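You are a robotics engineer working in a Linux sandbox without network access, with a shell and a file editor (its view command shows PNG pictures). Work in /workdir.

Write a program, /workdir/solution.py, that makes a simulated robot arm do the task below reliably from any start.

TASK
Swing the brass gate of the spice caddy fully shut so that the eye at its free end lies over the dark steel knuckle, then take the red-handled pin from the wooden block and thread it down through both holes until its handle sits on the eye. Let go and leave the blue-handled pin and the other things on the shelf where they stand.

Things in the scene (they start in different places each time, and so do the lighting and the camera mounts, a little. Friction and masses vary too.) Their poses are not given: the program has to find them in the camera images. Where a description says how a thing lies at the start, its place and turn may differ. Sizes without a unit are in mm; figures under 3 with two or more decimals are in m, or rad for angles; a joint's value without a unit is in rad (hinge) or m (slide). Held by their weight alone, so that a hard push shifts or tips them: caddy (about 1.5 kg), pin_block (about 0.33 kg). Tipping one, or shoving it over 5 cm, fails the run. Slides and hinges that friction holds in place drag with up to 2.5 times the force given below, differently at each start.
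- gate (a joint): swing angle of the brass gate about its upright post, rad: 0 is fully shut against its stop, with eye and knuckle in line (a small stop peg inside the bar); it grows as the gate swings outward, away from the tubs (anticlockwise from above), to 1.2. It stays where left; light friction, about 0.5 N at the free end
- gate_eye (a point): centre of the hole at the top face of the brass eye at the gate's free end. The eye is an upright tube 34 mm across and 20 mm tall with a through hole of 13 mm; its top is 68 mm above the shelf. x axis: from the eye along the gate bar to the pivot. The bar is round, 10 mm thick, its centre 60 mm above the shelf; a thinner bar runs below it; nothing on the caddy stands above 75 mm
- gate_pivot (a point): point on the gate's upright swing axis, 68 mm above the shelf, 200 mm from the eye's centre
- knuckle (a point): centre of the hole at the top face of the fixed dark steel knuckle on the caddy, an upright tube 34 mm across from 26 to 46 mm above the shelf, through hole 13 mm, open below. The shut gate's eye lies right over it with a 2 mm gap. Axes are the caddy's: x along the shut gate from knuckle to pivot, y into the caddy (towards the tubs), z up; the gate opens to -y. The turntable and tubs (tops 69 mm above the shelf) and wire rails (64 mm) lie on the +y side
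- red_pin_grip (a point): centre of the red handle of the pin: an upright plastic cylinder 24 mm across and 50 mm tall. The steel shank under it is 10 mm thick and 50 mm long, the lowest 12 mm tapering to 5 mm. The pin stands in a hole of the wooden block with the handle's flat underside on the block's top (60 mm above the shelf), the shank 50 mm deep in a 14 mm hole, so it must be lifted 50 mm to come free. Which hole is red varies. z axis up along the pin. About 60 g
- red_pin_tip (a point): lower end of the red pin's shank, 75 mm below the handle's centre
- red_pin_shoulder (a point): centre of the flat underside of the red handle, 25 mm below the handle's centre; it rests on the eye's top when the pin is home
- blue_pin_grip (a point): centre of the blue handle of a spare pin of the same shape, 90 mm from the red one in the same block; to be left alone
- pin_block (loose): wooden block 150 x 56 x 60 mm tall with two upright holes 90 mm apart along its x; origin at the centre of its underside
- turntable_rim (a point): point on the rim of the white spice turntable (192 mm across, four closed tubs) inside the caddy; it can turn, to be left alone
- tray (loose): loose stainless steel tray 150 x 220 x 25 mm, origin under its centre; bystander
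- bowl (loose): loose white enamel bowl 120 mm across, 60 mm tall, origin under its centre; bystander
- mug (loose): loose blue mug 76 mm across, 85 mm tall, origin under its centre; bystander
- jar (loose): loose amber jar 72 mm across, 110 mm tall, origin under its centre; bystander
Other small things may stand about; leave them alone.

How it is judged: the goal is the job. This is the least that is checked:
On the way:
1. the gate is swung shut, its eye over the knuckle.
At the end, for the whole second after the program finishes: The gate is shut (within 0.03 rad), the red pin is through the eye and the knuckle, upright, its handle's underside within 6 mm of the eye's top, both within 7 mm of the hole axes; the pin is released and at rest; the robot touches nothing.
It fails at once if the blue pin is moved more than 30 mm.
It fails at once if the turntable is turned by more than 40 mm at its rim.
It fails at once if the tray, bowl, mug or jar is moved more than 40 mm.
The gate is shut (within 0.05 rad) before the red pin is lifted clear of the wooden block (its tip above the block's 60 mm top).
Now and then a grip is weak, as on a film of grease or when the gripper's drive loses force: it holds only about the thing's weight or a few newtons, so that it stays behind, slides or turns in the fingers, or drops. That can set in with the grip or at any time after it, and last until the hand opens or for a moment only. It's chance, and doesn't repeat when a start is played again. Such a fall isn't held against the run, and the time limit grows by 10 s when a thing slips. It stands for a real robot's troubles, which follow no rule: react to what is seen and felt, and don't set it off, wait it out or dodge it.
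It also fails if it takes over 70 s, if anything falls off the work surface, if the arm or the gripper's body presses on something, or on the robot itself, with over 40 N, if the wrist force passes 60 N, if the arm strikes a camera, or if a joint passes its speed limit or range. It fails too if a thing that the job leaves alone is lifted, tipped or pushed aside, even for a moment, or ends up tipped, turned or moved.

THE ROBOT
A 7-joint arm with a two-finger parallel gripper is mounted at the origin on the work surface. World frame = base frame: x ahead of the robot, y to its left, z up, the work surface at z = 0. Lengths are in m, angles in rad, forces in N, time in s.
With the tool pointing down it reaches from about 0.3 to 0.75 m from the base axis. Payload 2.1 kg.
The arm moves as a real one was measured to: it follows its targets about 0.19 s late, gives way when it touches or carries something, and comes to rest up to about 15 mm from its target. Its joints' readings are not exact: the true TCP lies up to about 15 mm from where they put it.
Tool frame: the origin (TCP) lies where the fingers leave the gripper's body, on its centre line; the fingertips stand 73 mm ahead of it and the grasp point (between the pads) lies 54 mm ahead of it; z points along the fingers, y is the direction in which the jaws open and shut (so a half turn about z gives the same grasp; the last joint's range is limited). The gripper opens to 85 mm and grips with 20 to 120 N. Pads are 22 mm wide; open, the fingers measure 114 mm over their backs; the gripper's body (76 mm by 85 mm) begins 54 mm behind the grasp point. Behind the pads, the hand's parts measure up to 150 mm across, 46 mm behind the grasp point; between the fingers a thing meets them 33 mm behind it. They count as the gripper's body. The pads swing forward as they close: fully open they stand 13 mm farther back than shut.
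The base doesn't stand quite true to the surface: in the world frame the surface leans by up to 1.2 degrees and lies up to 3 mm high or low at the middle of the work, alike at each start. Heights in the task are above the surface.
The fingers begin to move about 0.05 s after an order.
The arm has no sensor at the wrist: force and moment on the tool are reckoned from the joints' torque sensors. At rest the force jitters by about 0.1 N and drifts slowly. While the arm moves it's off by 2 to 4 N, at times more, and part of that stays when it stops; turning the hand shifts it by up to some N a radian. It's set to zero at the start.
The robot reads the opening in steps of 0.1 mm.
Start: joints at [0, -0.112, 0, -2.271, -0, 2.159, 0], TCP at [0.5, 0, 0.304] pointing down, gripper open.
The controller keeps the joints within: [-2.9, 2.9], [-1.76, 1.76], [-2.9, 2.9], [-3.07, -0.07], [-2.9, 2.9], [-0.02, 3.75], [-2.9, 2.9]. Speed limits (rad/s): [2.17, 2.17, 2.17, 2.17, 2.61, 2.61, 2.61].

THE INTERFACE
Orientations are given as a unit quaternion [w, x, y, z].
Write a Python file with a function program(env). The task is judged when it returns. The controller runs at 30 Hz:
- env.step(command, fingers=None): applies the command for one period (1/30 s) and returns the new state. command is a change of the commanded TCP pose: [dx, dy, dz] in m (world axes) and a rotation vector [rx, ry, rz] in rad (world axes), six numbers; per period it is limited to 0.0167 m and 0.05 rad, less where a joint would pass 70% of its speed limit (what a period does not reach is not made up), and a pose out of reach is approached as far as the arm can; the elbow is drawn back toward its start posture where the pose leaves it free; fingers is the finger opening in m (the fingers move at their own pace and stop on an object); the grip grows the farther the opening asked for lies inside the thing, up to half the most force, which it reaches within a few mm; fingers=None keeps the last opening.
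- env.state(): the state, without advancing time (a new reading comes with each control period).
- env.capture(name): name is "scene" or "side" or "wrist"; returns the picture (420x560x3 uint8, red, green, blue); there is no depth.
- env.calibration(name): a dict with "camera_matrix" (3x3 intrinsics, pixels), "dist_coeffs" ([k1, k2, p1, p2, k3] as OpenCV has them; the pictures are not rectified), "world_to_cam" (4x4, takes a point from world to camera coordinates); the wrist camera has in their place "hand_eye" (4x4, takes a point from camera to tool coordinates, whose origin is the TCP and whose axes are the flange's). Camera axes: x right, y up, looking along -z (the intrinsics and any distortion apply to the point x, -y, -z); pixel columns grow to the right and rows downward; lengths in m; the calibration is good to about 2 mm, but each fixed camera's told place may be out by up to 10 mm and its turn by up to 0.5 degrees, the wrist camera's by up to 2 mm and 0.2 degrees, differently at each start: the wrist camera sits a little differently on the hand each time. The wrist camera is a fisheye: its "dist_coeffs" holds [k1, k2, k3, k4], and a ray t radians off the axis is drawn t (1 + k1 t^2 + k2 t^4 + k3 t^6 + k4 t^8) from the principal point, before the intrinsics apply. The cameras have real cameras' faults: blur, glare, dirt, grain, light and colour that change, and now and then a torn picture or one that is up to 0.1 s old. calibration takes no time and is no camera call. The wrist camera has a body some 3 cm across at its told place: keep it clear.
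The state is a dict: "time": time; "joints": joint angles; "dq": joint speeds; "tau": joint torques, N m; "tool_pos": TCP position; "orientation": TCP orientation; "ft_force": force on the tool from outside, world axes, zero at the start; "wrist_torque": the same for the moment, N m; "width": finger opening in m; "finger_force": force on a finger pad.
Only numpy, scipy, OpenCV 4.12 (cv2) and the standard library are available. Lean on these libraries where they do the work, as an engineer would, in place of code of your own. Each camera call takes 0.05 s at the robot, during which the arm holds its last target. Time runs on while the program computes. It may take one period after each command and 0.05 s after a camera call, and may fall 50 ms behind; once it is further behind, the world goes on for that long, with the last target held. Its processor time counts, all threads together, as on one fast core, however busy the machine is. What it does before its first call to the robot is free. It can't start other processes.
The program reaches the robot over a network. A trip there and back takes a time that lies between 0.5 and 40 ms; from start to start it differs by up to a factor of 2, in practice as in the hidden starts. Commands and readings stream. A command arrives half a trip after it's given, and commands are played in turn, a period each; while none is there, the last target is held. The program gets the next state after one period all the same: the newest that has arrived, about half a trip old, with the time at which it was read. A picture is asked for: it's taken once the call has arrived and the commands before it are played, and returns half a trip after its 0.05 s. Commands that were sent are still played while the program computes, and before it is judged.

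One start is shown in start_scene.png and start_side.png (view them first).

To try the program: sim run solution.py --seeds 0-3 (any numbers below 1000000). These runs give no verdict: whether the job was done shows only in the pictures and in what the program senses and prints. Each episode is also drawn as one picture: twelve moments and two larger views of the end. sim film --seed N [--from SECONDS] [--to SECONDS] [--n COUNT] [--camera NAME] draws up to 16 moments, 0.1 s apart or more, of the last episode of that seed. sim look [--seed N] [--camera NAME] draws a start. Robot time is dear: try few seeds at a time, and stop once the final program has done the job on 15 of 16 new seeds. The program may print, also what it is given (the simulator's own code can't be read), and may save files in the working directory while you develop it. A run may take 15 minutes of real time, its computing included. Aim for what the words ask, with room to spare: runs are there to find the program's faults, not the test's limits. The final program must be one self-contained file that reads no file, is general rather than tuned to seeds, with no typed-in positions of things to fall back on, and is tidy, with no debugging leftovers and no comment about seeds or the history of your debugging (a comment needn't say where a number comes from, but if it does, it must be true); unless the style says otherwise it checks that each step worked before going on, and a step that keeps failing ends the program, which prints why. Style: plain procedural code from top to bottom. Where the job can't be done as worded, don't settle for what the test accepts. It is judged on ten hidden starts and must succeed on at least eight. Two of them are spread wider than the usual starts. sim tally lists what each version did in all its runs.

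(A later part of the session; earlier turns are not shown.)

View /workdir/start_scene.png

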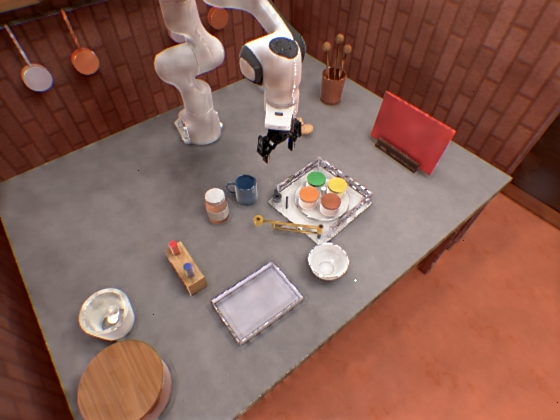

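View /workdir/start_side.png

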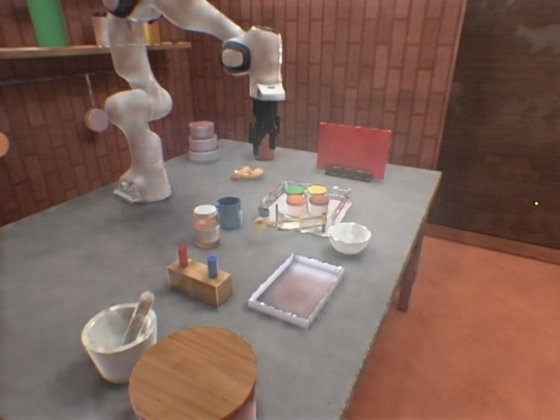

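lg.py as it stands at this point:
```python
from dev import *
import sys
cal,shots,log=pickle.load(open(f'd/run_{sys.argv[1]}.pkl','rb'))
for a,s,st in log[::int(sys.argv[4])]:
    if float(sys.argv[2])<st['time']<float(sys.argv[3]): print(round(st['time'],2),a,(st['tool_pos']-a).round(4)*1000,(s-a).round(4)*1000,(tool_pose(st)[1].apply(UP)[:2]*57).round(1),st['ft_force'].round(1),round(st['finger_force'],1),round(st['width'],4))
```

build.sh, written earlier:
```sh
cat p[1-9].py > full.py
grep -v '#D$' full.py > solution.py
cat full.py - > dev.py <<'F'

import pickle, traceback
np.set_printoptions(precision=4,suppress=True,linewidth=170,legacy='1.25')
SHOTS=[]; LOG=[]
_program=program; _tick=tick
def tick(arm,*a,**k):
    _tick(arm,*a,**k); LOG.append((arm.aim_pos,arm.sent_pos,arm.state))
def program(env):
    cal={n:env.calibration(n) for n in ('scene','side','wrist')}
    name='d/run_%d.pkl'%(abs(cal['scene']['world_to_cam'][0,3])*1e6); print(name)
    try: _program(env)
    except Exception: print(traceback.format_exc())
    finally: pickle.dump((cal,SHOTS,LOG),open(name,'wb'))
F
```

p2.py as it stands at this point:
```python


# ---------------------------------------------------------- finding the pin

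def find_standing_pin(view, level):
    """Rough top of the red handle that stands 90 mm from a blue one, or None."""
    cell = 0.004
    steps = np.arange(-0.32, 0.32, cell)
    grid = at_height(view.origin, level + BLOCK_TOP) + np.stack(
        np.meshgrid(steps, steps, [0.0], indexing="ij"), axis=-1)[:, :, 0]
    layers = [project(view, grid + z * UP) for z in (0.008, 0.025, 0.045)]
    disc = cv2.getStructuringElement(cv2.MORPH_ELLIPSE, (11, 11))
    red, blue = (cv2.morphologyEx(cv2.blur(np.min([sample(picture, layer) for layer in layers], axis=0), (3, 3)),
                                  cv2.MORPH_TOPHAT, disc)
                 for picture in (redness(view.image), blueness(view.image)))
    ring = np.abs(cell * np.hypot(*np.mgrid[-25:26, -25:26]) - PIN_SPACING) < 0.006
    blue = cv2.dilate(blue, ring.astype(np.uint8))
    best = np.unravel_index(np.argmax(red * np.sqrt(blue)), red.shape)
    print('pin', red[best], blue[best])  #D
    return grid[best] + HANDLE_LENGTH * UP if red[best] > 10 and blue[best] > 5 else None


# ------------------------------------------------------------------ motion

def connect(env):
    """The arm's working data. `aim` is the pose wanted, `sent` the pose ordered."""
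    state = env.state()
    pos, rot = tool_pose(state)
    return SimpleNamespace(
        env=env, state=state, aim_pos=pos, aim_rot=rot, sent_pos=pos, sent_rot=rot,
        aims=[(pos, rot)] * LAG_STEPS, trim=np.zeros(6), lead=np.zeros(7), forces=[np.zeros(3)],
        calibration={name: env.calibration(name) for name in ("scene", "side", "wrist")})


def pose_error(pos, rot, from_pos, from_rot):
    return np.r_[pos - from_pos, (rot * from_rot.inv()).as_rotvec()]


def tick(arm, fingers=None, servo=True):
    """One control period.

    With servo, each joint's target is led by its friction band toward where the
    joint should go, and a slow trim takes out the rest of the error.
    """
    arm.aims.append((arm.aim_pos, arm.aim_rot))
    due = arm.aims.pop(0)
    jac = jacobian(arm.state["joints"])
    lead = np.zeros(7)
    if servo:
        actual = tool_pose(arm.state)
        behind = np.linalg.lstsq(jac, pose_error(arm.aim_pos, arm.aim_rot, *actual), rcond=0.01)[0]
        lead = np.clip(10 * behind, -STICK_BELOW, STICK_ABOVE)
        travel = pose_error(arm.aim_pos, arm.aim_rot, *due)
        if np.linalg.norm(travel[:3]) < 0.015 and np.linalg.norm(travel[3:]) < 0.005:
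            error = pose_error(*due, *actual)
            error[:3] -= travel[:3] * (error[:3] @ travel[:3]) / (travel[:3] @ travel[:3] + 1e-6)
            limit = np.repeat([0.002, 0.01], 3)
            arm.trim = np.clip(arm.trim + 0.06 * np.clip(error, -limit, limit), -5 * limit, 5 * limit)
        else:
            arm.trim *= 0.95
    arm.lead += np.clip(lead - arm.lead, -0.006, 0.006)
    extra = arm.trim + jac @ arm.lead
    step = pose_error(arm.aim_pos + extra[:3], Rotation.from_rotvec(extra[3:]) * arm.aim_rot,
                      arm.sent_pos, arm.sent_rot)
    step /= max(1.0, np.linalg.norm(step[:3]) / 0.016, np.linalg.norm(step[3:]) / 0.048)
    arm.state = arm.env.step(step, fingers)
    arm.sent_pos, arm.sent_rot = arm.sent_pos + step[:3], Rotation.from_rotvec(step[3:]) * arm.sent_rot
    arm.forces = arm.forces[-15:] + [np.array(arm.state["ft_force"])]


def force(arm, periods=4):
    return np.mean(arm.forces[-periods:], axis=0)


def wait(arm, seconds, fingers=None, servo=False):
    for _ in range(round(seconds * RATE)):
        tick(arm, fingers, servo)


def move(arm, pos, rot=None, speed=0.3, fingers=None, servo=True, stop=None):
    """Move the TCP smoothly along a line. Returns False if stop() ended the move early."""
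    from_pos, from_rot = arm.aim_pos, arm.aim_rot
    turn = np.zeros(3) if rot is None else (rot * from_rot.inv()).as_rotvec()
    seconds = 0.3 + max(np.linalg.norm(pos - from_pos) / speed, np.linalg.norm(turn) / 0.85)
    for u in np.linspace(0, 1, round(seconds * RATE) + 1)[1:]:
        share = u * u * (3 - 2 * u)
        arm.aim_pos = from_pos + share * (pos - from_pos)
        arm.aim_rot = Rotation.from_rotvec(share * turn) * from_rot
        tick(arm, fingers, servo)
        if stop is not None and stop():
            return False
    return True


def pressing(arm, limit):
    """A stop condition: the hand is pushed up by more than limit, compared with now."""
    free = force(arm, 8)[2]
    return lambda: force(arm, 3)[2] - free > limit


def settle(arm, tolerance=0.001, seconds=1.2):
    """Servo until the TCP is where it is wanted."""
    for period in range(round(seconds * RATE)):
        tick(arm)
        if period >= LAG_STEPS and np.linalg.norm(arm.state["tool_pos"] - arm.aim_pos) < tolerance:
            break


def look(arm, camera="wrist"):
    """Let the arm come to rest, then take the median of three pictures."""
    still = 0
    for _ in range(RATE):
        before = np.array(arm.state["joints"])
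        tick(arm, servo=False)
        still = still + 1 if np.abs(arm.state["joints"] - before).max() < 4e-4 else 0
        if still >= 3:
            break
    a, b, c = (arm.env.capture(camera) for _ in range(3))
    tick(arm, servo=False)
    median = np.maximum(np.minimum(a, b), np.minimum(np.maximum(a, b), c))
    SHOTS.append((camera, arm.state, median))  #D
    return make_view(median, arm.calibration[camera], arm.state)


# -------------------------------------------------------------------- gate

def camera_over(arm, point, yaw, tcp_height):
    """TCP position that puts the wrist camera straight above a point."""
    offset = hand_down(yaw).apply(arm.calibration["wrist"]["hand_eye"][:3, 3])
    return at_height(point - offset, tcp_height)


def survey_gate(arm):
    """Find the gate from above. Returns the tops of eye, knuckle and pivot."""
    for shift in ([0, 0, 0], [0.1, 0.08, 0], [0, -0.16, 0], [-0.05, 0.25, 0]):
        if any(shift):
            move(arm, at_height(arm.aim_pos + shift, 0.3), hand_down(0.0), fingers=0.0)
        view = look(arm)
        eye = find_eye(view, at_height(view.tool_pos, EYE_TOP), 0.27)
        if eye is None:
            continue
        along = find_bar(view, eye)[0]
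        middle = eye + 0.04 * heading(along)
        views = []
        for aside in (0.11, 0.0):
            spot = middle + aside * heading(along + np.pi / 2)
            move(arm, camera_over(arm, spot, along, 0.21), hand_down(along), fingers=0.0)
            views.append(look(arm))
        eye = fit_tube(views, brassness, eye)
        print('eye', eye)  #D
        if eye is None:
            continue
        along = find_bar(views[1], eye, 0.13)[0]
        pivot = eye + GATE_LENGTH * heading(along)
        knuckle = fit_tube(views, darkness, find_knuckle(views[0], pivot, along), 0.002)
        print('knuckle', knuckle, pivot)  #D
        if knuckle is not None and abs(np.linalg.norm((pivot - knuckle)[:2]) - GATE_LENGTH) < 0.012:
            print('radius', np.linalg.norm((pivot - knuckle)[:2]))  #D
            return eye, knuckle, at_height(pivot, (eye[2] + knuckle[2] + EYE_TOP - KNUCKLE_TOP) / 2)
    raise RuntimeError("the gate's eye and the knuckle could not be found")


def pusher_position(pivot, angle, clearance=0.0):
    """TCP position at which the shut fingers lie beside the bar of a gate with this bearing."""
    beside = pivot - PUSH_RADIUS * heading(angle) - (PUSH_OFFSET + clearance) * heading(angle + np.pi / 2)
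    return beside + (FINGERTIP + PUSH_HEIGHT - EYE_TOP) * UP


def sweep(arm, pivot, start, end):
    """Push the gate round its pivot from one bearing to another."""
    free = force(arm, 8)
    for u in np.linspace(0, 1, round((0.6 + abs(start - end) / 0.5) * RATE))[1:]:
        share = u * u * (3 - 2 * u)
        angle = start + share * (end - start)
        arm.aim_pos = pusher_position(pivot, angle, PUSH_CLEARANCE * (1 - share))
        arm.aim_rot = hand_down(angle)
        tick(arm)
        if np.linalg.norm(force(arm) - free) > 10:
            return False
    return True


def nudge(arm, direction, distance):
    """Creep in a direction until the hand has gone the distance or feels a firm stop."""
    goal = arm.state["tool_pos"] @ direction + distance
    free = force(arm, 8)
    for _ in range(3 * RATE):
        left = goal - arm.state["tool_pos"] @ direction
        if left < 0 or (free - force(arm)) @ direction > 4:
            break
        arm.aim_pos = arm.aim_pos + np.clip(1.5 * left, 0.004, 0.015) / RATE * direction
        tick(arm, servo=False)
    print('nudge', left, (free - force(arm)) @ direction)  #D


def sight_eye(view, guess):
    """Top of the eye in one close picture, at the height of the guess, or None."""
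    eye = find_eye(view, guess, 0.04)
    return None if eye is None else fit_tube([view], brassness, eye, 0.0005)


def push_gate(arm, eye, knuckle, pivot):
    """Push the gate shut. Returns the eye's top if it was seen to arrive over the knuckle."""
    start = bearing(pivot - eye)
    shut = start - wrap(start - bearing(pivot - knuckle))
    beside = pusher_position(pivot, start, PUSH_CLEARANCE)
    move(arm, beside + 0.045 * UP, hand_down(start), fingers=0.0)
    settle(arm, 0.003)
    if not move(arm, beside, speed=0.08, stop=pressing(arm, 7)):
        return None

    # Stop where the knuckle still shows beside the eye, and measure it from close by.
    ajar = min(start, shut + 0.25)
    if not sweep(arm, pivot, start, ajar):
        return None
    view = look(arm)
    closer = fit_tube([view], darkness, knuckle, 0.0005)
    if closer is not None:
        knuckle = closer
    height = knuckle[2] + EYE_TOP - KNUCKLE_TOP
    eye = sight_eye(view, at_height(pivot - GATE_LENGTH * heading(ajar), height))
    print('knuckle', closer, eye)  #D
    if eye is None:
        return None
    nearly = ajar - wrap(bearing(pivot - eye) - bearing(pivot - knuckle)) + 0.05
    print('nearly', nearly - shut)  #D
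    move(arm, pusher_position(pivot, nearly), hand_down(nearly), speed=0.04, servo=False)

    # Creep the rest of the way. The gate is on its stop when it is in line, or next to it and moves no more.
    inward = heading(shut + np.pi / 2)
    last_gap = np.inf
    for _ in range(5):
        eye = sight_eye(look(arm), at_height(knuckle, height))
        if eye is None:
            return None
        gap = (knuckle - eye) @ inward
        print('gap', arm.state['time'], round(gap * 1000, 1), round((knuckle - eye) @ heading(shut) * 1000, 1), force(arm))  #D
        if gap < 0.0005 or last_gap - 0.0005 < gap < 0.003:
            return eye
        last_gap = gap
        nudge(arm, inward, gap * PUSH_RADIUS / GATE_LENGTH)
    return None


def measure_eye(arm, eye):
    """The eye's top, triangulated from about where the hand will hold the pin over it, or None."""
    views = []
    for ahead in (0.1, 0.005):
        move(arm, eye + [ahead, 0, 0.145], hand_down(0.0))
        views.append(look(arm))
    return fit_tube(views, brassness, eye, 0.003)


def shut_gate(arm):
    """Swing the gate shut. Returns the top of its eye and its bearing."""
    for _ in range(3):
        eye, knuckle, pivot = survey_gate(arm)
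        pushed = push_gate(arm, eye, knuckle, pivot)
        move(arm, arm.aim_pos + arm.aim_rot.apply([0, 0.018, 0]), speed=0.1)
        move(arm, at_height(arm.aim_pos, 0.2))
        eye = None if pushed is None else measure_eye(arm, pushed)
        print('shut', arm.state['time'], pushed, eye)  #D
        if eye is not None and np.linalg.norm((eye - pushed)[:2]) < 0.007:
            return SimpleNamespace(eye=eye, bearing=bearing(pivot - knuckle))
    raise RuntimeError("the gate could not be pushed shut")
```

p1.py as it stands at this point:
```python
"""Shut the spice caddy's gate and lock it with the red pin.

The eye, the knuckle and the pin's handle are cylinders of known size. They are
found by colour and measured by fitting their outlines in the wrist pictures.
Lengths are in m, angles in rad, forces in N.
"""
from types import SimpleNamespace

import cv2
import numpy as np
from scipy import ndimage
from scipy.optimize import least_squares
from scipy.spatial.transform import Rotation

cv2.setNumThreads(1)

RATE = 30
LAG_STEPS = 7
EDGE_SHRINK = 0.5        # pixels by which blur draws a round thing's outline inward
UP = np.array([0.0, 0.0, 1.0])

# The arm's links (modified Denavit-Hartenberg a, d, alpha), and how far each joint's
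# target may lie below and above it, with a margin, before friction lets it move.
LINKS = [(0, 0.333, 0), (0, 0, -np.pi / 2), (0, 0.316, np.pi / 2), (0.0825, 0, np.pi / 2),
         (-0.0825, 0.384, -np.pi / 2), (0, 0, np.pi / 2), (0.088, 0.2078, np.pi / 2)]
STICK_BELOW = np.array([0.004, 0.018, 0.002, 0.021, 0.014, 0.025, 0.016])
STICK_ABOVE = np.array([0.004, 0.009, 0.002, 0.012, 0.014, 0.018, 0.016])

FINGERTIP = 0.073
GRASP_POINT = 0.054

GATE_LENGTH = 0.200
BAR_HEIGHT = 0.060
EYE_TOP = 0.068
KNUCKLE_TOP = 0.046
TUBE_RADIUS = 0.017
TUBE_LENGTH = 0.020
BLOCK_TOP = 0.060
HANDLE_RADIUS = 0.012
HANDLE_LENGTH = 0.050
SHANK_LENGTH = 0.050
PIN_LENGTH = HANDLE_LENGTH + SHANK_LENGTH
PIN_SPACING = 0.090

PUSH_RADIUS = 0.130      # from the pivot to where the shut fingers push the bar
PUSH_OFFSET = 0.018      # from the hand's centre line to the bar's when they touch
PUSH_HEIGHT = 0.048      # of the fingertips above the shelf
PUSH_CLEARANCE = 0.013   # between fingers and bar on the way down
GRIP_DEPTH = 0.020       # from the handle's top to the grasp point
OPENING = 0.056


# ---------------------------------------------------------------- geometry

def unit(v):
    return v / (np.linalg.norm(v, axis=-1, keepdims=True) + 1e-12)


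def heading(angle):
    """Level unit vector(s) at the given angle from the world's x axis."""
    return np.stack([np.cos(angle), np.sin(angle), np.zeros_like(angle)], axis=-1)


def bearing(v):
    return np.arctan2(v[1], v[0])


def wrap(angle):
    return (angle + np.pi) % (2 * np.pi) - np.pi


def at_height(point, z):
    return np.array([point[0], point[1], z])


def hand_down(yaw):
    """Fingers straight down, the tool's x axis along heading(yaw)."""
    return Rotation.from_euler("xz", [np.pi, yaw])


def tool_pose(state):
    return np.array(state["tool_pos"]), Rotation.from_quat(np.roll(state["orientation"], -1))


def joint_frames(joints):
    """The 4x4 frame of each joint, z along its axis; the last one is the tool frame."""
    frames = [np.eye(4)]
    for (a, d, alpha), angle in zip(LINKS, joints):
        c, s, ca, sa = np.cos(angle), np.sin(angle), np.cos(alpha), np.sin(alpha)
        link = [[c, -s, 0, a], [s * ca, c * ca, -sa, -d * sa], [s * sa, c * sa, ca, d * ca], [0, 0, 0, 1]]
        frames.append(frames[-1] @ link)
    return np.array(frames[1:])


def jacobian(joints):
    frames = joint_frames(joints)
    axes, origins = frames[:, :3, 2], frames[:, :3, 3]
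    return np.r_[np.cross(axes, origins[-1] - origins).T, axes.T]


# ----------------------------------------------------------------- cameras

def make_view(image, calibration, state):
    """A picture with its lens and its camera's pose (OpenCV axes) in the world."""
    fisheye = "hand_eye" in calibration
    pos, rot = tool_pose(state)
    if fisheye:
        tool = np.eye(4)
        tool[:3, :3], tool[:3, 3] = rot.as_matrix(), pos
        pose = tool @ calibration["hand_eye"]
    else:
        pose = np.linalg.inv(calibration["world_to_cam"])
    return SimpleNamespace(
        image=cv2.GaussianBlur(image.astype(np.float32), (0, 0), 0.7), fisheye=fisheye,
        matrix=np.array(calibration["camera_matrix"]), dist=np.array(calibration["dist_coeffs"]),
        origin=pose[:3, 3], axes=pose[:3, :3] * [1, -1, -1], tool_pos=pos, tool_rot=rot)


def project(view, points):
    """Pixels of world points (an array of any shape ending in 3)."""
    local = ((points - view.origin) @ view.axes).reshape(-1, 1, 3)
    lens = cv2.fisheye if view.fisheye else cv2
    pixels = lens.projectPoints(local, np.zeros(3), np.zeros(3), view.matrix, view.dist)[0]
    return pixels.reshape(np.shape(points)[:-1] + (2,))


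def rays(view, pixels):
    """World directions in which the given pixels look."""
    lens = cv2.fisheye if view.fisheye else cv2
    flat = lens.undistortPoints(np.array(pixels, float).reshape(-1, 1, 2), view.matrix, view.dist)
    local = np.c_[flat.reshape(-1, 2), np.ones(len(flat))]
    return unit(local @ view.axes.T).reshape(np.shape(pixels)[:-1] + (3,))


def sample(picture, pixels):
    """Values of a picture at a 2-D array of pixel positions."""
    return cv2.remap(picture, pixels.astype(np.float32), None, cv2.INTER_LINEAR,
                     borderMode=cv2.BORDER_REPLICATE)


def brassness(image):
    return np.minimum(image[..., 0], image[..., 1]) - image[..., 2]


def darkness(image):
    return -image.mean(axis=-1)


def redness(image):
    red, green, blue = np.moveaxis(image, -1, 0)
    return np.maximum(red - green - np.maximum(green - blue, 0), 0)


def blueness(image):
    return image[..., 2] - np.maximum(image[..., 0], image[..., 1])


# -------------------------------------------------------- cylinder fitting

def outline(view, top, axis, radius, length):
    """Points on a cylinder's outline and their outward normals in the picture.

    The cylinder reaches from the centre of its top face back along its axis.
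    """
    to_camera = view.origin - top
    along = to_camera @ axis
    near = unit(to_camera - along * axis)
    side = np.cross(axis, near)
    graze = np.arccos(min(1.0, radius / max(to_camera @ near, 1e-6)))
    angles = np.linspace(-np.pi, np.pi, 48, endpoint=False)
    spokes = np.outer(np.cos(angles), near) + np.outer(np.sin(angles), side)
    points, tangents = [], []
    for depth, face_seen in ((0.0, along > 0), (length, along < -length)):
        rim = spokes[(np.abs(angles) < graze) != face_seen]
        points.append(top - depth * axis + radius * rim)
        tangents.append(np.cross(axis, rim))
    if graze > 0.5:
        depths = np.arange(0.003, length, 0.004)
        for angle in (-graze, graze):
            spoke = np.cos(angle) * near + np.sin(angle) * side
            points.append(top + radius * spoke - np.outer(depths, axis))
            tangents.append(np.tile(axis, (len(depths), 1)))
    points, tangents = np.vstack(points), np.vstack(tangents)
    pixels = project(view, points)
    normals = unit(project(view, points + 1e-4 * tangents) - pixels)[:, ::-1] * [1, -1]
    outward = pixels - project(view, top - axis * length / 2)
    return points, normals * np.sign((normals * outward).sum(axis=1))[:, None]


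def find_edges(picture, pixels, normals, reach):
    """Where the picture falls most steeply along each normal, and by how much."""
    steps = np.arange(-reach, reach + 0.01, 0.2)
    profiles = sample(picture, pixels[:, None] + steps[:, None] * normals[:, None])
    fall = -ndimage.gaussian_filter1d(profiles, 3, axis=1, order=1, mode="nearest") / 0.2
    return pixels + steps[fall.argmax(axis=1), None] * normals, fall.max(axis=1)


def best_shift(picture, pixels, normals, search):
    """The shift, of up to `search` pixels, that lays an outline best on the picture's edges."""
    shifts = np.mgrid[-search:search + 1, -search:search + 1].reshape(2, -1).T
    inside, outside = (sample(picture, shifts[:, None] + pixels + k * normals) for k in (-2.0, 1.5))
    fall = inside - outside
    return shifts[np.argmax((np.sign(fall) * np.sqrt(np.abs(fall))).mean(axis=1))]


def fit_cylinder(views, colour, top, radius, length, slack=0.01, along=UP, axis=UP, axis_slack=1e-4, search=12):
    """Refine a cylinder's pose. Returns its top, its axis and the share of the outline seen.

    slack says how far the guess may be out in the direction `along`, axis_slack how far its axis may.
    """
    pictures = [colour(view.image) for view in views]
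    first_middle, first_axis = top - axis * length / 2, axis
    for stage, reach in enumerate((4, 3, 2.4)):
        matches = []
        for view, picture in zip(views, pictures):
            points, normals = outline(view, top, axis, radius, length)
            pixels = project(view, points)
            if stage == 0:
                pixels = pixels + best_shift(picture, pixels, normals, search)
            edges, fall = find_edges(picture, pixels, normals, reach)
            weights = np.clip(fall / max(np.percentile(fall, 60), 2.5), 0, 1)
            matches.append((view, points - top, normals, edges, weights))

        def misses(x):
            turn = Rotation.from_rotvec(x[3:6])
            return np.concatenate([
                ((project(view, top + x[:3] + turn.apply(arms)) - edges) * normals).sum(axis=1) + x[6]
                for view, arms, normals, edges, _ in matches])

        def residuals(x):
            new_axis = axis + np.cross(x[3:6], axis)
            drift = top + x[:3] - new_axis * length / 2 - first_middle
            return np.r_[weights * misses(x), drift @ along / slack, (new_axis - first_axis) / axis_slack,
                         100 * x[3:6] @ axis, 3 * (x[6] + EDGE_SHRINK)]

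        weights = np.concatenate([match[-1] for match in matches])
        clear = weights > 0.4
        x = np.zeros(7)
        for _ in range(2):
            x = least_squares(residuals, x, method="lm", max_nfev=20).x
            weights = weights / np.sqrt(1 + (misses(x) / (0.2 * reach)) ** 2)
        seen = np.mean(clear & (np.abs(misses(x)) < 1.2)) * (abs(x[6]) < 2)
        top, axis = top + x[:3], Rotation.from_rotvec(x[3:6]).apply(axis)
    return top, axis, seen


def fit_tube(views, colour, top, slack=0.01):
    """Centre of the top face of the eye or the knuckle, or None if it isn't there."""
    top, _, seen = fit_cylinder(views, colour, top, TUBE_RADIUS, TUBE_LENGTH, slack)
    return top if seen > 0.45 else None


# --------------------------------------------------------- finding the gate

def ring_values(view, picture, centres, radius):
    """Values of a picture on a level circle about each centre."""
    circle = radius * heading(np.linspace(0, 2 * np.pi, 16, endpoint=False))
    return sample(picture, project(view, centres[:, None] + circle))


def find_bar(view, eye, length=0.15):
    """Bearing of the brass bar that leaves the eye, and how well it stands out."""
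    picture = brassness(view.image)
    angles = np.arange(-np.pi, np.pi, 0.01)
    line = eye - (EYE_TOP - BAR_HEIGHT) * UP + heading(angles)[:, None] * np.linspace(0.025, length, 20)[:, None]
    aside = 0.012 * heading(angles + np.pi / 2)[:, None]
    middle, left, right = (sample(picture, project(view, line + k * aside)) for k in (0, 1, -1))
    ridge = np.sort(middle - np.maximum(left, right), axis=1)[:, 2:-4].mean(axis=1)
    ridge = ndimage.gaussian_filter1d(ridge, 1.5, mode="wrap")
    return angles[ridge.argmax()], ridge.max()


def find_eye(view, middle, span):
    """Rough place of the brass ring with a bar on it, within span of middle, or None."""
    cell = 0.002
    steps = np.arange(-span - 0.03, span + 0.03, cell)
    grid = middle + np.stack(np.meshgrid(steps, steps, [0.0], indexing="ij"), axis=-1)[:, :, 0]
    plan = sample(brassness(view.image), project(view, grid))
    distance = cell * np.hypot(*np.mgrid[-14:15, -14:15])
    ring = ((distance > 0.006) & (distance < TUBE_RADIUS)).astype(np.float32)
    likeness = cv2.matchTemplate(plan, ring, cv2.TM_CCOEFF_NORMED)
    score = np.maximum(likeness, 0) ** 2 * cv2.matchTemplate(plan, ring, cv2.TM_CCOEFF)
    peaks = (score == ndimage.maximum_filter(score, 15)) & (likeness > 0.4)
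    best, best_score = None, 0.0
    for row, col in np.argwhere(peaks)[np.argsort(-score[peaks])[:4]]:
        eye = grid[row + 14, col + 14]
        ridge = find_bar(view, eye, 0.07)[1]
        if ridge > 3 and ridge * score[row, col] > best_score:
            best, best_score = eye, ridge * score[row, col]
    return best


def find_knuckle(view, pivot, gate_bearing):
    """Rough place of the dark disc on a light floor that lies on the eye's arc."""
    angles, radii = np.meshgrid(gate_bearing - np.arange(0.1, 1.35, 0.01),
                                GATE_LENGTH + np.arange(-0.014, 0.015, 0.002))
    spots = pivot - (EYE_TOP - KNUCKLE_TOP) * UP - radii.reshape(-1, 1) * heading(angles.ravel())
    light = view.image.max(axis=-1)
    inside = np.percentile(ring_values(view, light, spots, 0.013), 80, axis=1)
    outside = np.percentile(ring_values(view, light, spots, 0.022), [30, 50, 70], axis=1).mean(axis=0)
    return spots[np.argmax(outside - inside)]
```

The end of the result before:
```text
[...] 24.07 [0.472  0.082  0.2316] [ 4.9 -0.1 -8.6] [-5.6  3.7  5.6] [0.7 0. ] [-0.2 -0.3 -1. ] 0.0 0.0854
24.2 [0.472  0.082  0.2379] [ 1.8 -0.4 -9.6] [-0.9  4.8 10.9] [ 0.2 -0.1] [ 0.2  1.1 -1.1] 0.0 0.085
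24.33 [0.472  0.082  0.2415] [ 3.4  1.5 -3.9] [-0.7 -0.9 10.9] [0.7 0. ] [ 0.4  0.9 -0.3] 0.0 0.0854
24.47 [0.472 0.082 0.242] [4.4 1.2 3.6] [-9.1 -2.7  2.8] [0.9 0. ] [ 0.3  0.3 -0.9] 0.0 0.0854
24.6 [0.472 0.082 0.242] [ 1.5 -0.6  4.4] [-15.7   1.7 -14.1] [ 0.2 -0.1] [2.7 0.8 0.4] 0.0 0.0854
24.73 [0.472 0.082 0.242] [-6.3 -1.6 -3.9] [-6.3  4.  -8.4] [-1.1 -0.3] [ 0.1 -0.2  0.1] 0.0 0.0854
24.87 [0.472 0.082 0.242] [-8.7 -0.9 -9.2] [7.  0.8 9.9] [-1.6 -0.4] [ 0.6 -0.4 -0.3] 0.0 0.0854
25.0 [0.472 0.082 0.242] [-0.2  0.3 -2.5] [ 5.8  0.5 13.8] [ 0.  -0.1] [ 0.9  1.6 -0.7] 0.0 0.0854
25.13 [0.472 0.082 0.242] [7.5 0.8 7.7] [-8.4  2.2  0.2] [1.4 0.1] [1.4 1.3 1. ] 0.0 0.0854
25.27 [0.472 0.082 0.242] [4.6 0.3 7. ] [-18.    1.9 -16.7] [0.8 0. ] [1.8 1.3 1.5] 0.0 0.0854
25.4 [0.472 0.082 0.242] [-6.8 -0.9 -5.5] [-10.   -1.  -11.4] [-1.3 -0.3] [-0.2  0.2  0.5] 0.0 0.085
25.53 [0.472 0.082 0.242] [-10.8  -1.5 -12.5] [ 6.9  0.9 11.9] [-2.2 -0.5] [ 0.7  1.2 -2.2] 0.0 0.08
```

```bash
cd /workdir; python - <<'E'
s=open('p2.py').read()
a=s.index("    With servo, each"); b=s.index("    extra = arm.trim")
s=s[:a]+'''    Each joint's target is led by its friction band in the direction it was last
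    meant to go. With servo, a slow trim takes out the error that remains.
    """
    jac = jacobian(arm.state["joints"])
    advance = np.linalg.lstsq(jac, pose_error(arm.aim_pos, arm.aim_rot, *arm.aims[-1]), rcond=0.01)[0]
    arm.lead = np.clip(arm.lead + np.clip(8 * advance, -0.005, 0.005), -STICK_BELOW, STICK_ABOVE)
    arm.aims.append((arm.aim_pos, arm.aim_rot))
    due = arm.aims.pop(0)
    travel = pose_error(arm.aim_pos, arm.aim_rot, *due)
    if np.linalg.norm(travel[:3]) > 0.025 or np.linalg.norm(travel[3:]) > 0.03:
        arm.trim *= 0.95
    elif servo:
        error = pose_error(*due, *tool_pose(arm.state))
        error[:3] -= travel[:3] * (error[:3] @ travel[:3]) / (travel[:3] @ travel[:3] + 1e-6)
        limit = np.repeat([0.002, 0.01], 3)
        arm.trim = np.clip(arm.trim + 0.08 * np.clip(error, -limit, limit), -6 * limit, 6 * limit)
'''+s[b:]
open('p2.py','w').write(s)
E
sed -i 's/LAG_STEPS = 7/LAG_STEPS = 8/' p1.py
sh build.sh; cat dev.py - > probe.py <<'E'
def _program(env):
    arm=connect(env)
    for p in (np.array([.5,-.4,.29]),np.array([.48,.08,.27])):
        move(arm,p,hand_down(0.)); look(arm)
        move(arm,p+[-.01,0,-.04],speed=.07); settle(arm); look(arm)
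        move(arm,arm.aim_pos+[.002,.002,-.003]); settle(arm)
        move(arm,arm.aim_pos+[0,0,-.025],speed=.025); settle(arm); wait(arm,.4)
        move(arm,arm.aim_pos+[0,0,.05],speed=.06); settle(arm)
E
sim run probe.py --seeds 1; python lg.py 366354 1.5 30 5 | cut -c1-84
```

```text
seed 1: ran (26.88 s)
  peaks (forces smoothed over 0.04 s; joint_speed as a share of its limit): {'wrist_N': 1.3, 'joint_speed': 0.29}
  printed:
    d/run_366354.pkl
seed 1 drawn, picture: /workdir/pics/film_19_1.png
1 run
1.52 [ 0.5    -0.3957  0.2902] [-10.   32.7   2.5] [-2.  -0.3 -2. ] [-0.1 -0.5] [1.2
1.69 [ 0.5  -0.4   0.29] [-9.   8.3  0.1] [-2.1 -0.1 -2.1] [-0.2 -0.5] [0.8 0.4 0.3]
1.86 [ 0.5  -0.4   0.29] [-6.4 -1.9 -2.3] [-2.1 -0.  -2.2] [-0.4 -0.5] [-1.7  0.7 -0
2.02 [ 0.5  -0.4   0.29] [-2.9 -0.4 -2.9] [-2.1 -0.  -2.2] [-0.3 -0.3] [0.6 1.2 0.8]
2.19 [ 0.5  -0.4   0.29] [-1.3  0.9 -2.5] [-2.2 -0.1 -2.2] [-0.1 -0.1] [-0.7  0.3 -1
2.36 [ 0.5  -0.4   0.29] [-1.2  0.8 -2.6] [-2.2 -0.1 -2.2] [0. 0.] [-0.5  0.6 -1.1] 
2.52 [ 0.5  -0.4   0.29] [-1.1  0.7 -2.8] [-2.2 -0.1 -2.2] [0.1 0.2] [-1.1  1.2 -1.2
2.9 [ 0.5    -0.4     0.2898] [-0.5  1.  -2.9] [-2.4 -0.1 -3.1] [0.3 0.5] [-1.4  1.6
3.07 [ 0.4987 -0.4     0.285 ] [0.8 1.1 1.7] [ -5.1   0.7 -12.2] [0.4 0.5] [-1.2  1.
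3.23 [ 0.4964 -0.4     0.2755] [1.3 1.8 5.1] [ -4.3  -0.7 -13.2] [-0.1  1. ] [1.  0.
3.4 [ 0.4936 -0.4     0.2645] [1.3 0.9 4.3] [ -4.6  -1.2 -13.1] [-0.4  1. ] [-0.1  0
3.57 [ 0.4913 -0.4     0.255 ] [ 1.1 -0.   1.8] [ -5.   -1.2 -13. ] [-0.4  0.8] [ 1.
3.73 [ 0.49   -0.4     0.2502] [-0.4 -0.3 -3.4] [ -5.6  -1.  -12.8] [-0.3  0.6] [ 1.
3.9 [ 0.49 -0.4   0.25] [-2.5 -0.1 -9.4] [ -5.8  -0.7 -12.5] [-0.2  0.4] [-0.2  1.4 
4.07 [ 0.49 -0.4   0.25] [ -2.6  -0.1 -10.9] [ -5.1  -0.6 -11.7] [-0.2  0.3] [-0.1  
4.23 [ 0.49 -0.4   0.25] [ -1.8  -0.1 -10.7] [ -4.3  -0.6 -10.9] [-0.1  0.1] [ 0.1  
4.4 [ 0.49 -0.4   0.25] [ -1.2   0.1 -10.7] [ -3.7  -0.5 -10.1] [-0.   0.1] [-1.1  1
4.57 [ 0.49 -0.4   0.25] [ -0.9   0.3 -10.8] [-3.2 -0.6 -9.3] [0.  0.1] [-0.8  1.1 -
4.73 [ 0.49 -0.4   0.25] [ -0.8   0.4 -10.9] [-2.9 -0.6 -8.5] [0.  0.1] [-1.1  0.9 -
4.9 [ 0.49 -0.4   0.25] [ -0.8   0.4 -11. ] [-2.5 -0.8 -7.7] [-0.   0.1] [-0.8  0.8 
5.07 [ 0.49 -0.4   0.25] [ -0.7   0.6 -10.8] [-2.4 -0.8 -7.4] [-0.  0.] [-0.6  0.4  
5.23 [ 0.49 -0.4   0.25] [ -0.6   0.6 -10.4] [-2.4 -0.8 -7.4] [0. 0.] [-0.2  1.6  0.
5.4 [ 0.49 -0.4   0.25] [ -0.6   0.6 -10.3] [-2.3 -0.8 -7.4] [0. 0.] [-0.3  1.4  1. 
5.57 [ 0.49 -0.4   0.25] [ -0.5   0.6 -10.3] [-2.3 -0.8 -7.4] [0. 0.] [-0.2  1.5  1.
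5.73 [ 0.49 -0.4   0.25] [ -0.5   0.6 -10.3] [-2.3 -0.8 -7.4] [0. 0.] [-0.6  1.4  1.
5.9 [ 0.49 -0.4   0.25] [ -0.5   0.6 -10.4] [-2.3 -0.8 -7.4] [0. 0.] [-0.6  1.3  1.1
6.28 [ 0.4903 -0.3997  0.2496] [ -0.8   0.3 -10. ] [-0.3  1.5 -7.1] [0. 0.] [-1.1  1
6.44 [ 0.4917 -0.3983  0.2474] [-1.   0.5 -7.8] [ 3.3  5.7 -6.3] [0.1 0.1] [-0.7  1.
6.61 [ 0.492 -0.398  0.247] [ 3.   5.6 -7.5] [ 4.   5.9 -5.5] [0.1 0.1] [ 1.   0.8 -
6.78 [ 0.492 -0.398  0.247] [ 4.4  7.4 -7.6] [ 3.4  5.1 -4.7] [0.1 0.1] [0.2 0.6 0.6
6.94 [ 0.492 -0.398  0.247] [ 4.3  7.2 -7.5] [ 2.6  4.3 -3.9] [-0.  0.] [0.9 1.3 0.4
7.11 [ 0.492 -0.398  0.247] [ 4.4  6.9 -7.1] [ 1.8  3.5 -3.1] [-0.  -0.1] [0.8 0.8 0
7.28 [ 0.492 -0.398  0.247] [ 4.1  6.1 -6.6] [ 1.   2.7 -2.3] [-0.  -0.2] [0.4 0.5 0
7.44 [ 0.492 -0.398  0.247] [ 3.4  5.  -5.8] [ 0.3  1.9 -1.6] [ 0.  -0.2] [-0.8  0.8
7.61 [ 0.492 -0.398  0.247] [ 2.7  4.  -5.1] [-0.5  1.1 -1.6] [ 0.1 -0.3] [-0.3  1.5
7.78 [ 0.492  -0.398   0.2468] [ 2.1  3.2 -4.7] [-1.3  0.3 -1.6] [ 0.1 -0.3] [1.1 1.
7.94 [ 0.492  -0.398   0.2449] [ 1.5  2.3 -2.7] [-2.1 -0.5 -1.6] [ 0.1 -0.3] [1.3 0.
8.11 [ 0.492  -0.398   0.2414] [0.7 1.4 0.7] [-2.6 -1.5 -1.6] [ 0.1 -0.2] [1.5 0.8 1
8.28 [ 0.492  -0.398   0.2369] [-0.1  0.4  5.2] [-3.  -2.1 -1.6] [ 0.2 -0.2] [0.6 1.
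8.44 [ 0.492  -0.398   0.2321] [-0.8 -0.1  8.5] [-3.  -2.4 -1.6] [ 0.1 -0.1] [0.4 1.
8.61 [ 0.492  -0.398   0.2276] [-1.5 -0.1  8.7] [-2.8 -2.5 -1.5] [-0.2  0.2] [-0.1  
8.78 [ 0.492  -0.398   0.2241] [-1.1 -0.3  7.4] [-2.5 -2.6 -1.5] [-0.3  0.2] [0.5 1.
8.94 [ 0.492  -0.398   0.2222] [-0.5 -0.6  5.2] [-2.3 -2.5 -1.5] [-0.2  0.2] [-0.2  
9.11 [ 0.492 -0.398  0.222] [-0.1 -0.7  2.9] [-2.3 -2.2 -1.7] [-0.1  0.1] [ 0.3 -0.2
9.28 [ 0.492 -0.398  0.222] [ 0.1 -0.6  2.1] [-2.3 -2.  -2.4] [-0.1  0.1] [0.3 0.5 0
9.44 [ 0.492 -0.398  0.222] [ 0.2 -0.5  1.7] [-2.4 -1.7 -3.2] [0. 0.] [0.3 0.3 0.9] 
9.61 [ 0.492 -0.398  0.222] [ 0.1 -0.2  1. ] [-2.5 -1.6 -3.8] [0. 0.] [0.5 0.9 1.5] 
9.78 [ 0.492 -0.398  0.222] [-0.1 -0.1  0.5] [-2.5 -1.6 -3.8] [0. 0.] [-0.   1.   1.
9.94 [ 0.492 -0.398  0.222] [-0.2  0.   0.3] [-2.5 -1.6 -3.8] [0. 0.] [-0.4  0.8  1.
10.11 [ 0.492  -0.398   0.2231] [-0.1  0.1 -0.8] [-1.5 -2.3  4.6] [0.1 0.1] [-0.3  0
10.28 [ 0.492 -0.398  0.229] [ 0.6 -0.5 -4.8] [ 3.  -6.3 24.1] [ 0.2 -0.1] [-0.4  0.
10.44 [ 0.492  -0.398   0.2383] [ 6.3 -5.1  2.5] [ 1.1 -5.6 24.2] [ 1.5 -1.1] [1.2 1
10.61 [ 0.492  -0.398   0.2492] [ 7.  -6.1  7.9] [-0.5 -5.  24.2] [ 1.8 -1.5] [ 2.4 
10.78 [ 0.492  -0.398   0.2597] [ 5.4 -5.4  8.4] [-1.6 -4.1 24.2] [ 1.5 -1.3] [0.1 0
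10.94 [ 0.492  -0.398   0.2679] [ 4.  -4.6  9.9] [-2.8 -3.3 24.2] [ 1.2 -1.2] [ 0.7 
11.11 [ 0.492  -0.398   0.2719] [ 2.9 -3.9 14.7] [-3.9 -2.4 24.2] [ 0.9 -1.1] [ 0.6 
11.28 [ 0.492 -0.398  0.272] [ 1.8 -3.  19.9] [-4.8 -1.5 23.7] [ 0.7 -0.9] [ 0.2 -0.
11.44 [ 0.492 -0.398  0.272] [ 0.7 -2.3 20.5] [-5.4 -0.7 22.9] [ 0.5 -0.7] [ 1.1 -0.
11.61 [ 0.492 -0.398  0.272] [-0.3 -1.6 19.9] [-5.5  0.1 22. ] [ 0.3 -0.5] [ 1.5  0.
11.78 [ 0.492 -0.398  0.272] [-0.9 -1.  19.6] [-5.3  0.6 21.2] [ 0.1 -0.3] [ 0.9 -0.
11.94 [ 0.492 -0.398  0.272] [-1.2 -0.4 19.3] [-4.8  0.9 20.4] [-0.1 -0.2] [ 1.1 -1.
12.11 [ 0.492 -0.398  0.272] [-1.1  0.1 19.2] [-4.4  1.  19.6] [-0.1 -0.2] [ 1.1 -1.
12.28 [ 0.492 -0.398  0.272] [-0.9  0.4 19.2] [-4.   0.9 18.8] [-0.1 -0.2] [ 0.9 -0.
12.44 [ 0.4919 -0.3942  0.272 ] [-0.7 -3.4 19.2] [-4.2  3.4 12.2] [-0.1 -0.2] [ 0.7 
12.61 [ 0.4914 -0.3724  0.2719] [  0.2 -21.8  16.6] [-4.9  3.   5.3] [-0.3  0.1] [0.
12.78 [ 0.4904 -0.3348  0.2717] [  2.3 -44.7   5.8] [-3.4  2.5  5.1] [-1.   0.8] [-0
12.94 [ 0.4892 -0.2851  0.2715] [  8.6 -63.1  -0.1] [-3.   2.6  4.5] [-0.9  1. ] [ 0
13.11 [ 0.4877 -0.2273  0.2713] [ 14.3 -71.5   0.3] [-2.9  2.7  3.9] [-0.8  1. ] [ 1
13.28 [ 0.4862 -0.1653  0.271 ] [ 16.6 -73.5   1.8] [-2.2  4.2  3.2] [-0.8  0.8] [ 1
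13.44 [ 0.4846 -0.1029  0.2708] [ 15.9 -71.6   2. ] [-2.1  5.4  2.5] [-0.8  0.4] [ 0
13.61 [ 0.4831 -0.0439  0.2705] [ 13.6 -64.8   1.6] [-2.7  4.9  1.9] [-0.6  0.4] [ 0
13.78 [0.4818 0.0077 0.2703] [  9.8 -55.6   1.4] [-3.3  4.3  1.4] [-0.5  0.2] [ 1.8 
13.94 [0.4808 0.048  0.2701] [  6.  -43.4   1.4] [-3.6  3.8  1.1] [-0.4 -0. ] [0.8 0
14.11 [0.4802 0.0733 0.27  ] [  3.  -27.4   1.4] [0.2 4.  2.5] [-0.2 -0.2] [ 1.3  0.
14.28 [0.48 0.08 0.27] [ 1.4 -7.5  1.9] [4.3 5.1 3.2] [ 0.2 -0.2] [-1.5  1.4  0.3] 0
14.44 [0.48 0.08 0.27] [1.1 2.8 3.1] [4.2 5.2 3.3] [ 0.4 -0.2] [-0.6  1.2 -1.4] 0.0 
14.61 [0.48 0.08 0.27] [1.6 2.2 3.7] [4.1 5.2 3.3] [ 0.5 -0.1] [ 0.7  1.5 -1.1] 0.0 
14.78 [0.48 0.08 0.27] [1.9 0.6 4.1] [4.2 5.2 3.3] [0.5 0. ] [ 0.5  1.3 -0.4] 0.0 0.
14.94 [0.48 0.08 0.27] [1.9 0.8 4.3] [4.2 5.2 3.3] [0.5 0.2] [-0.3  1.9 -0.1] 0.0 0.
15.11 [0.48 0.08 0.27] [1.8 1.3 4.5] [4.2 5.2 3.3] [0.5 0.3] [-0.  -0.   0.2] 0.0 0.
15.49 [0.48 0.08 0.27] [1.8 1.8 4.9] [4.2 5.1 3.3] [0.5 0.4] [ 0.4 -0.  -0.5] 0.0 0.
15.66 [0.4791 0.08   0.2664] [2.6 1.9 8.3] [ -4.5   2.5 -10.4] [0.5 0.5] [ 0.   0.  
15.82 [0.4769 0.08   0.2576] [0.9 1.2 8. ] [ -6.2   0.7 -12.2] [-0.6  0.5] [0.  1.4 
15.99 [0.4742 0.08   0.2467] [-1.3  0.1  5.1] [ -5.7  -0.7 -12.2] [-1.5  0.4] [-0.4 
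16.16 [0.4717 0.08   0.2367] [-1.  -1.3  3.6] [ -5.2  -1.1 -12.2] [-1.4 -0.1] [0.6 0
16.32 [0.4702 0.08   0.2306] [-1.6 -1.7 -0.6] [ -4.9  -0.4 -12.2] [-1.2 -0.5] [1.  1
16.49 [0.47 0.08 0.23] [-3.1 -1.  -7.3] [ -4.6   0.2 -12.1] [-1.  -0.5] [0.4 1.1 0. 
16.66 [0.47 0.08 0.23] [-3.2 -0.5 -9.2] [ -3.9   0.6 -11.3] [-0.9 -0.4] [-0.3  1.6  
16.82 [0.47 0.08 0.23] [-2.3 -0.4 -8.8] [ -3.1   0.8 -10.6] [-0.6 -0.3] [-0.9  0.6  
16.99 [0.47 0.08 0.23] [-1.4 -0.4 -8.4] [-2.4  0.9 -9.8] [-0.4 -0.3] [-1.   0.5  0.6
17.16 [0.47 0.08 0.23] [-0.7 -0.4 -8.1] [-1.9  1.1 -9. ] [-0.2 -0.2] [-0.8  1.3  1. 
17.32 [0.47 0.08 0.23] [-0.3 -0.3 -7.9] [-1.7  1.3 -8.2] [-0.1 -0.1] [-0.6  1.4  0.3
17.49 [0.47 0.08 0.23] [-0.1 -0.2 -7.8] [-1.7  1.4 -7.4] [-0.  -0.1] [-0.2  1.3  0.3
17.66 [0.47 0.08 0.23] [-0.1 -0.2 -7.8] [-1.6  1.4 -6.9] [-0.  -0.1] [-0.5  1.3  0.1
17.82 [0.47 0.08 0.23] [-0.1 -0.1 -7.7] [-1.6  1.4 -6.9] [-0.  -0.1] [-0.4  1.8  0.3
17.99 [0.47 0.08 0.23] [-0.1 -0.1 -7.8] [-1.6  1.4 -6.9] [-0.  -0.1] [-0.6  1.7  0.3
18.16 [0.47 0.08 0.23] [-0.1 -0.  -7.7] [-1.6  1.4 -6.9] [-0. -0.] [-0.5  1.4  0.5] 
18.32 [0.47 0.08 0.23] [-0.1  0.  -7.7] [-1.6  1.4 -7. ] [-0. -0.] [-0.5  1.1  0.7] 
18.49 [0.47 0.08 0.23] [-0.1  0.  -7.7] [-1.6  1.4 -7. ] [-0. -0.] [-0.7  1.1  0.6] 
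18.87 [0.4701 0.0801 0.2299] [-0.2  0.1 -7.6] [-1.   1.5 -6.2] [-0.  0.] [-0.3  0.7 
19.03 [0.4715 0.0815 0.2278] [-1.  -1.1 -5.1] [9.7 3.9 4.4] [0.1 0. ] [-1.  -0.  -0.
19.2 [0.472 0.082 0.227] [5.  0.6 1.4] [13.1  5.1  8.1] [1.2 0.2] [0.4 0.5 0.2] 0.0 
19.37 [0.472 0.082 0.227] [11.2  3.4  8. ] [12.2  4.7  7.4] [2.1 0.4] [ 2.1  1.3 -0.
19.53 [0.472 0.082 0.227] [11.7  3.8  8.7] [11.4  3.9  6.7] [2.2 0.4] [ 0.8 -0.4 -1.
19.7 [0.472 0.082 0.227] [11.8  3.2  8.6] [10.6  3.1  5.9] [2.2 0.4] [-0.4 -0.2 -0.6
19.87 [0.472 0.082 0.227] [11.9  2.6  8.3] [9.8 2.2 5. ] [2.2 0.4] [ 0.1 -0.7 -1.3] 
20.03 [0.472 0.082 0.227] [11.8  2.   7.5] [9.  1.4 4.2] [2.1 0.2] [-0.  -0.2 -0.4] 
20.2 [0.472 0.082 0.227] [11.8  1.4  6.7] [8.2 0.7 3.4] [2.  0.1] [-0.2  0.7  0. ] 0
20.37 [0.472 0.082 0.227] [11.7  0.9  5.8] [7.3 0.2 2.5] [1.9 0.1] [-0.1  1.1 -1.1] 
20.53 [0.472  0.082  0.2254] [11.5  0.4  6.4] [ 2.  -0.9 -2.9] [1.8 0.1] [1.2 0.5 0.
20.7 [0.472  0.082  0.2222] [ 8.4 -0.3  4.8] [ -7.9  -2.7 -12.2] [ 1.2 -0. ] [0.7 0.
20.87 [0.472  0.082  0.2178] [-0.1 -1.8 -1.8] [ -8.9  -2.6 -12. ] [-0.2 -0.3] [ 0.8 
21.03 [0.472  0.082  0.2131] [-5.2 -2.6 -4.5] [ -8.5  -2.  -11.8] [-1.2 -0.4] [0.7 0
21.2 [0.472  0.082  0.2085] [-6.4 -2.5 -3.1] [ -7.7  -1.4 -11.6] [-1.6 -0.4] [ 2.8  
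21.37 [0.472  0.082  0.2047] [-6.4 -2.2 -2.5] [ -7.   -0.7 -11.5] [-1.7 -0.4] [0.4 0
21.53 [0.472  0.082  0.2024] [-5.6 -1.8 -4. ] [ -6.3   0.1 -11.4] [-1.5 -0.4] [1.2 1
21.7 [0.472 0.082 0.202] [-4.8 -1.3 -6.7] [ -5.6   0.7 -10.9] [-1.3 -0.3] [-0.5  0.5
21.87 [0.472 0.082 0.202] [-4.  -0.8 -7.5] [ -4.8   1.2 -10.1] [-1.1 -0.3] [0.5 1.4 
22.03 [0.472 0.082 0.202] [-3.2 -0.5 -7.2] [-4.   1.5 -9.3] [-0.9 -0.2] [-0.1  0.6 -
22.2 [0.472 0.082 0.202] [-2.4 -0.3 -6.9] [-3.2  1.6 -8.5] [-0.7 -0.2] [-0.2  0.2 -0
22.37 [0.472 0.082 0.202] [-1.5 -0.3 -6.5] [-2.5  1.8 -7.7] [-0.5 -0.2] [0.1 0.8 0.6
22.53 [0.472 0.082 0.202] [-0.8 -0.3 -6.2] [-2.   1.9 -6.9] [-0.3 -0.1] [-0.4  0.9  
22.7 [0.472 0.082 0.202] [-0.2 -0.2 -5.9] [-1.8  2.  -6.1] [-0.1 -0.1] [-0.4  1.5  0
22.87 [0.472 0.082 0.202] [ 0.  -0.2 -5.8] [-1.7  2.1 -5.5] [-0.1 -0.1] [0.2 1.5 0.8
23.03 [0.472 0.082 0.202] [ 0.1 -0.2 -5.8] [-1.7  2.1 -5.5] [-0.  -0.1] [-0.1  1.8  
23.2 [0.472 0.082 0.202] [ 0.1 -0.2 -5.9] [-1.7  2.1 -5.5] [-0.  -0.1] [-0.   1.9  1
23.37 [0.472  0.082  0.2039] [ 0.1 -0.2 -7.8] [1.  2.7 5.4] [-0.  -0.1] [0.  1.8 1.1
23.53 [0.472  0.082  0.2107] [ 2.8  0.2 -9.8] [ 7.5  4.4 17.4] [ 0.6 -0. ] [ 0.4  1.
23.7 [0.472  0.082  0.2205] [10.9  1.6 -3.3] [ 6.2  4.7 17.6] [2.1 0.2] [ 1.9  1.2 -
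23.87 [0.472  0.082  0.2314] [12.5  1.8 -0.4] [ 4.9  4.6 17.7] [2.2 0.2] [ 0.3  0.6 
24.03 [0.472  0.082  0.2416] [11.1  1.7  0.2] [ 3.7  4.2 17.8] [2.  0.3] [ 0.6  0.8 
24.2 [0.472  0.082  0.2491] [9.8 1.4 2.9] [ 2.6  3.5 17.8] [1.7 0.3] [ 0.6  1.3 -0.6
24.37 [0.472 0.082 0.252] [8.6 0.9 8.5] [ 1.5  3.  17.8] [1.5 0.3] [-0.2  2.  -1.3] 
24.53 [0.472 0.082 0.252] [ 7.4  0.6 13.1] [ 0.5  2.7 17.3] [1.4 0.2] [ 0.9  1.4 -0.
24.7 [0.472 0.082 0.252] [ 6.3  0.6 13.4] [-0.3  2.5 16.4] [1.2 0.2] [ 1.3  1.9 -0.4
24.87 [0.472 0.082 0.252] [ 5.4  0.5 13. ] [-1.1  2.3 15.6] [1.  0.2] [1.2 0.4 0.2] 
25.03 [0.472 0.082 0.252] [ 4.6  0.5 12.6] [-1.9  2.1 14.8] [0.7 0.1] [ 2.   0.7 -0.
25.2 [0.472 0.082 0.252] [ 3.9  0.4 12.3] [-2.7  1.9 14. ] [0.5 0.1] [1.8 1.6 1.1] 0
25.37 [0.472 0.082 0.252] [ 3.1  0.3 12. ] [-3.5  1.8 13.2] [0.3 0.1] [ 1.7  1.9 -0.
25.53 [0.472 0.082 0.252] [ 2.5  0.3 11.7] [-4.3  1.6 12.4] [0.1 0. ] [ 1.7  1.5 -0.
```

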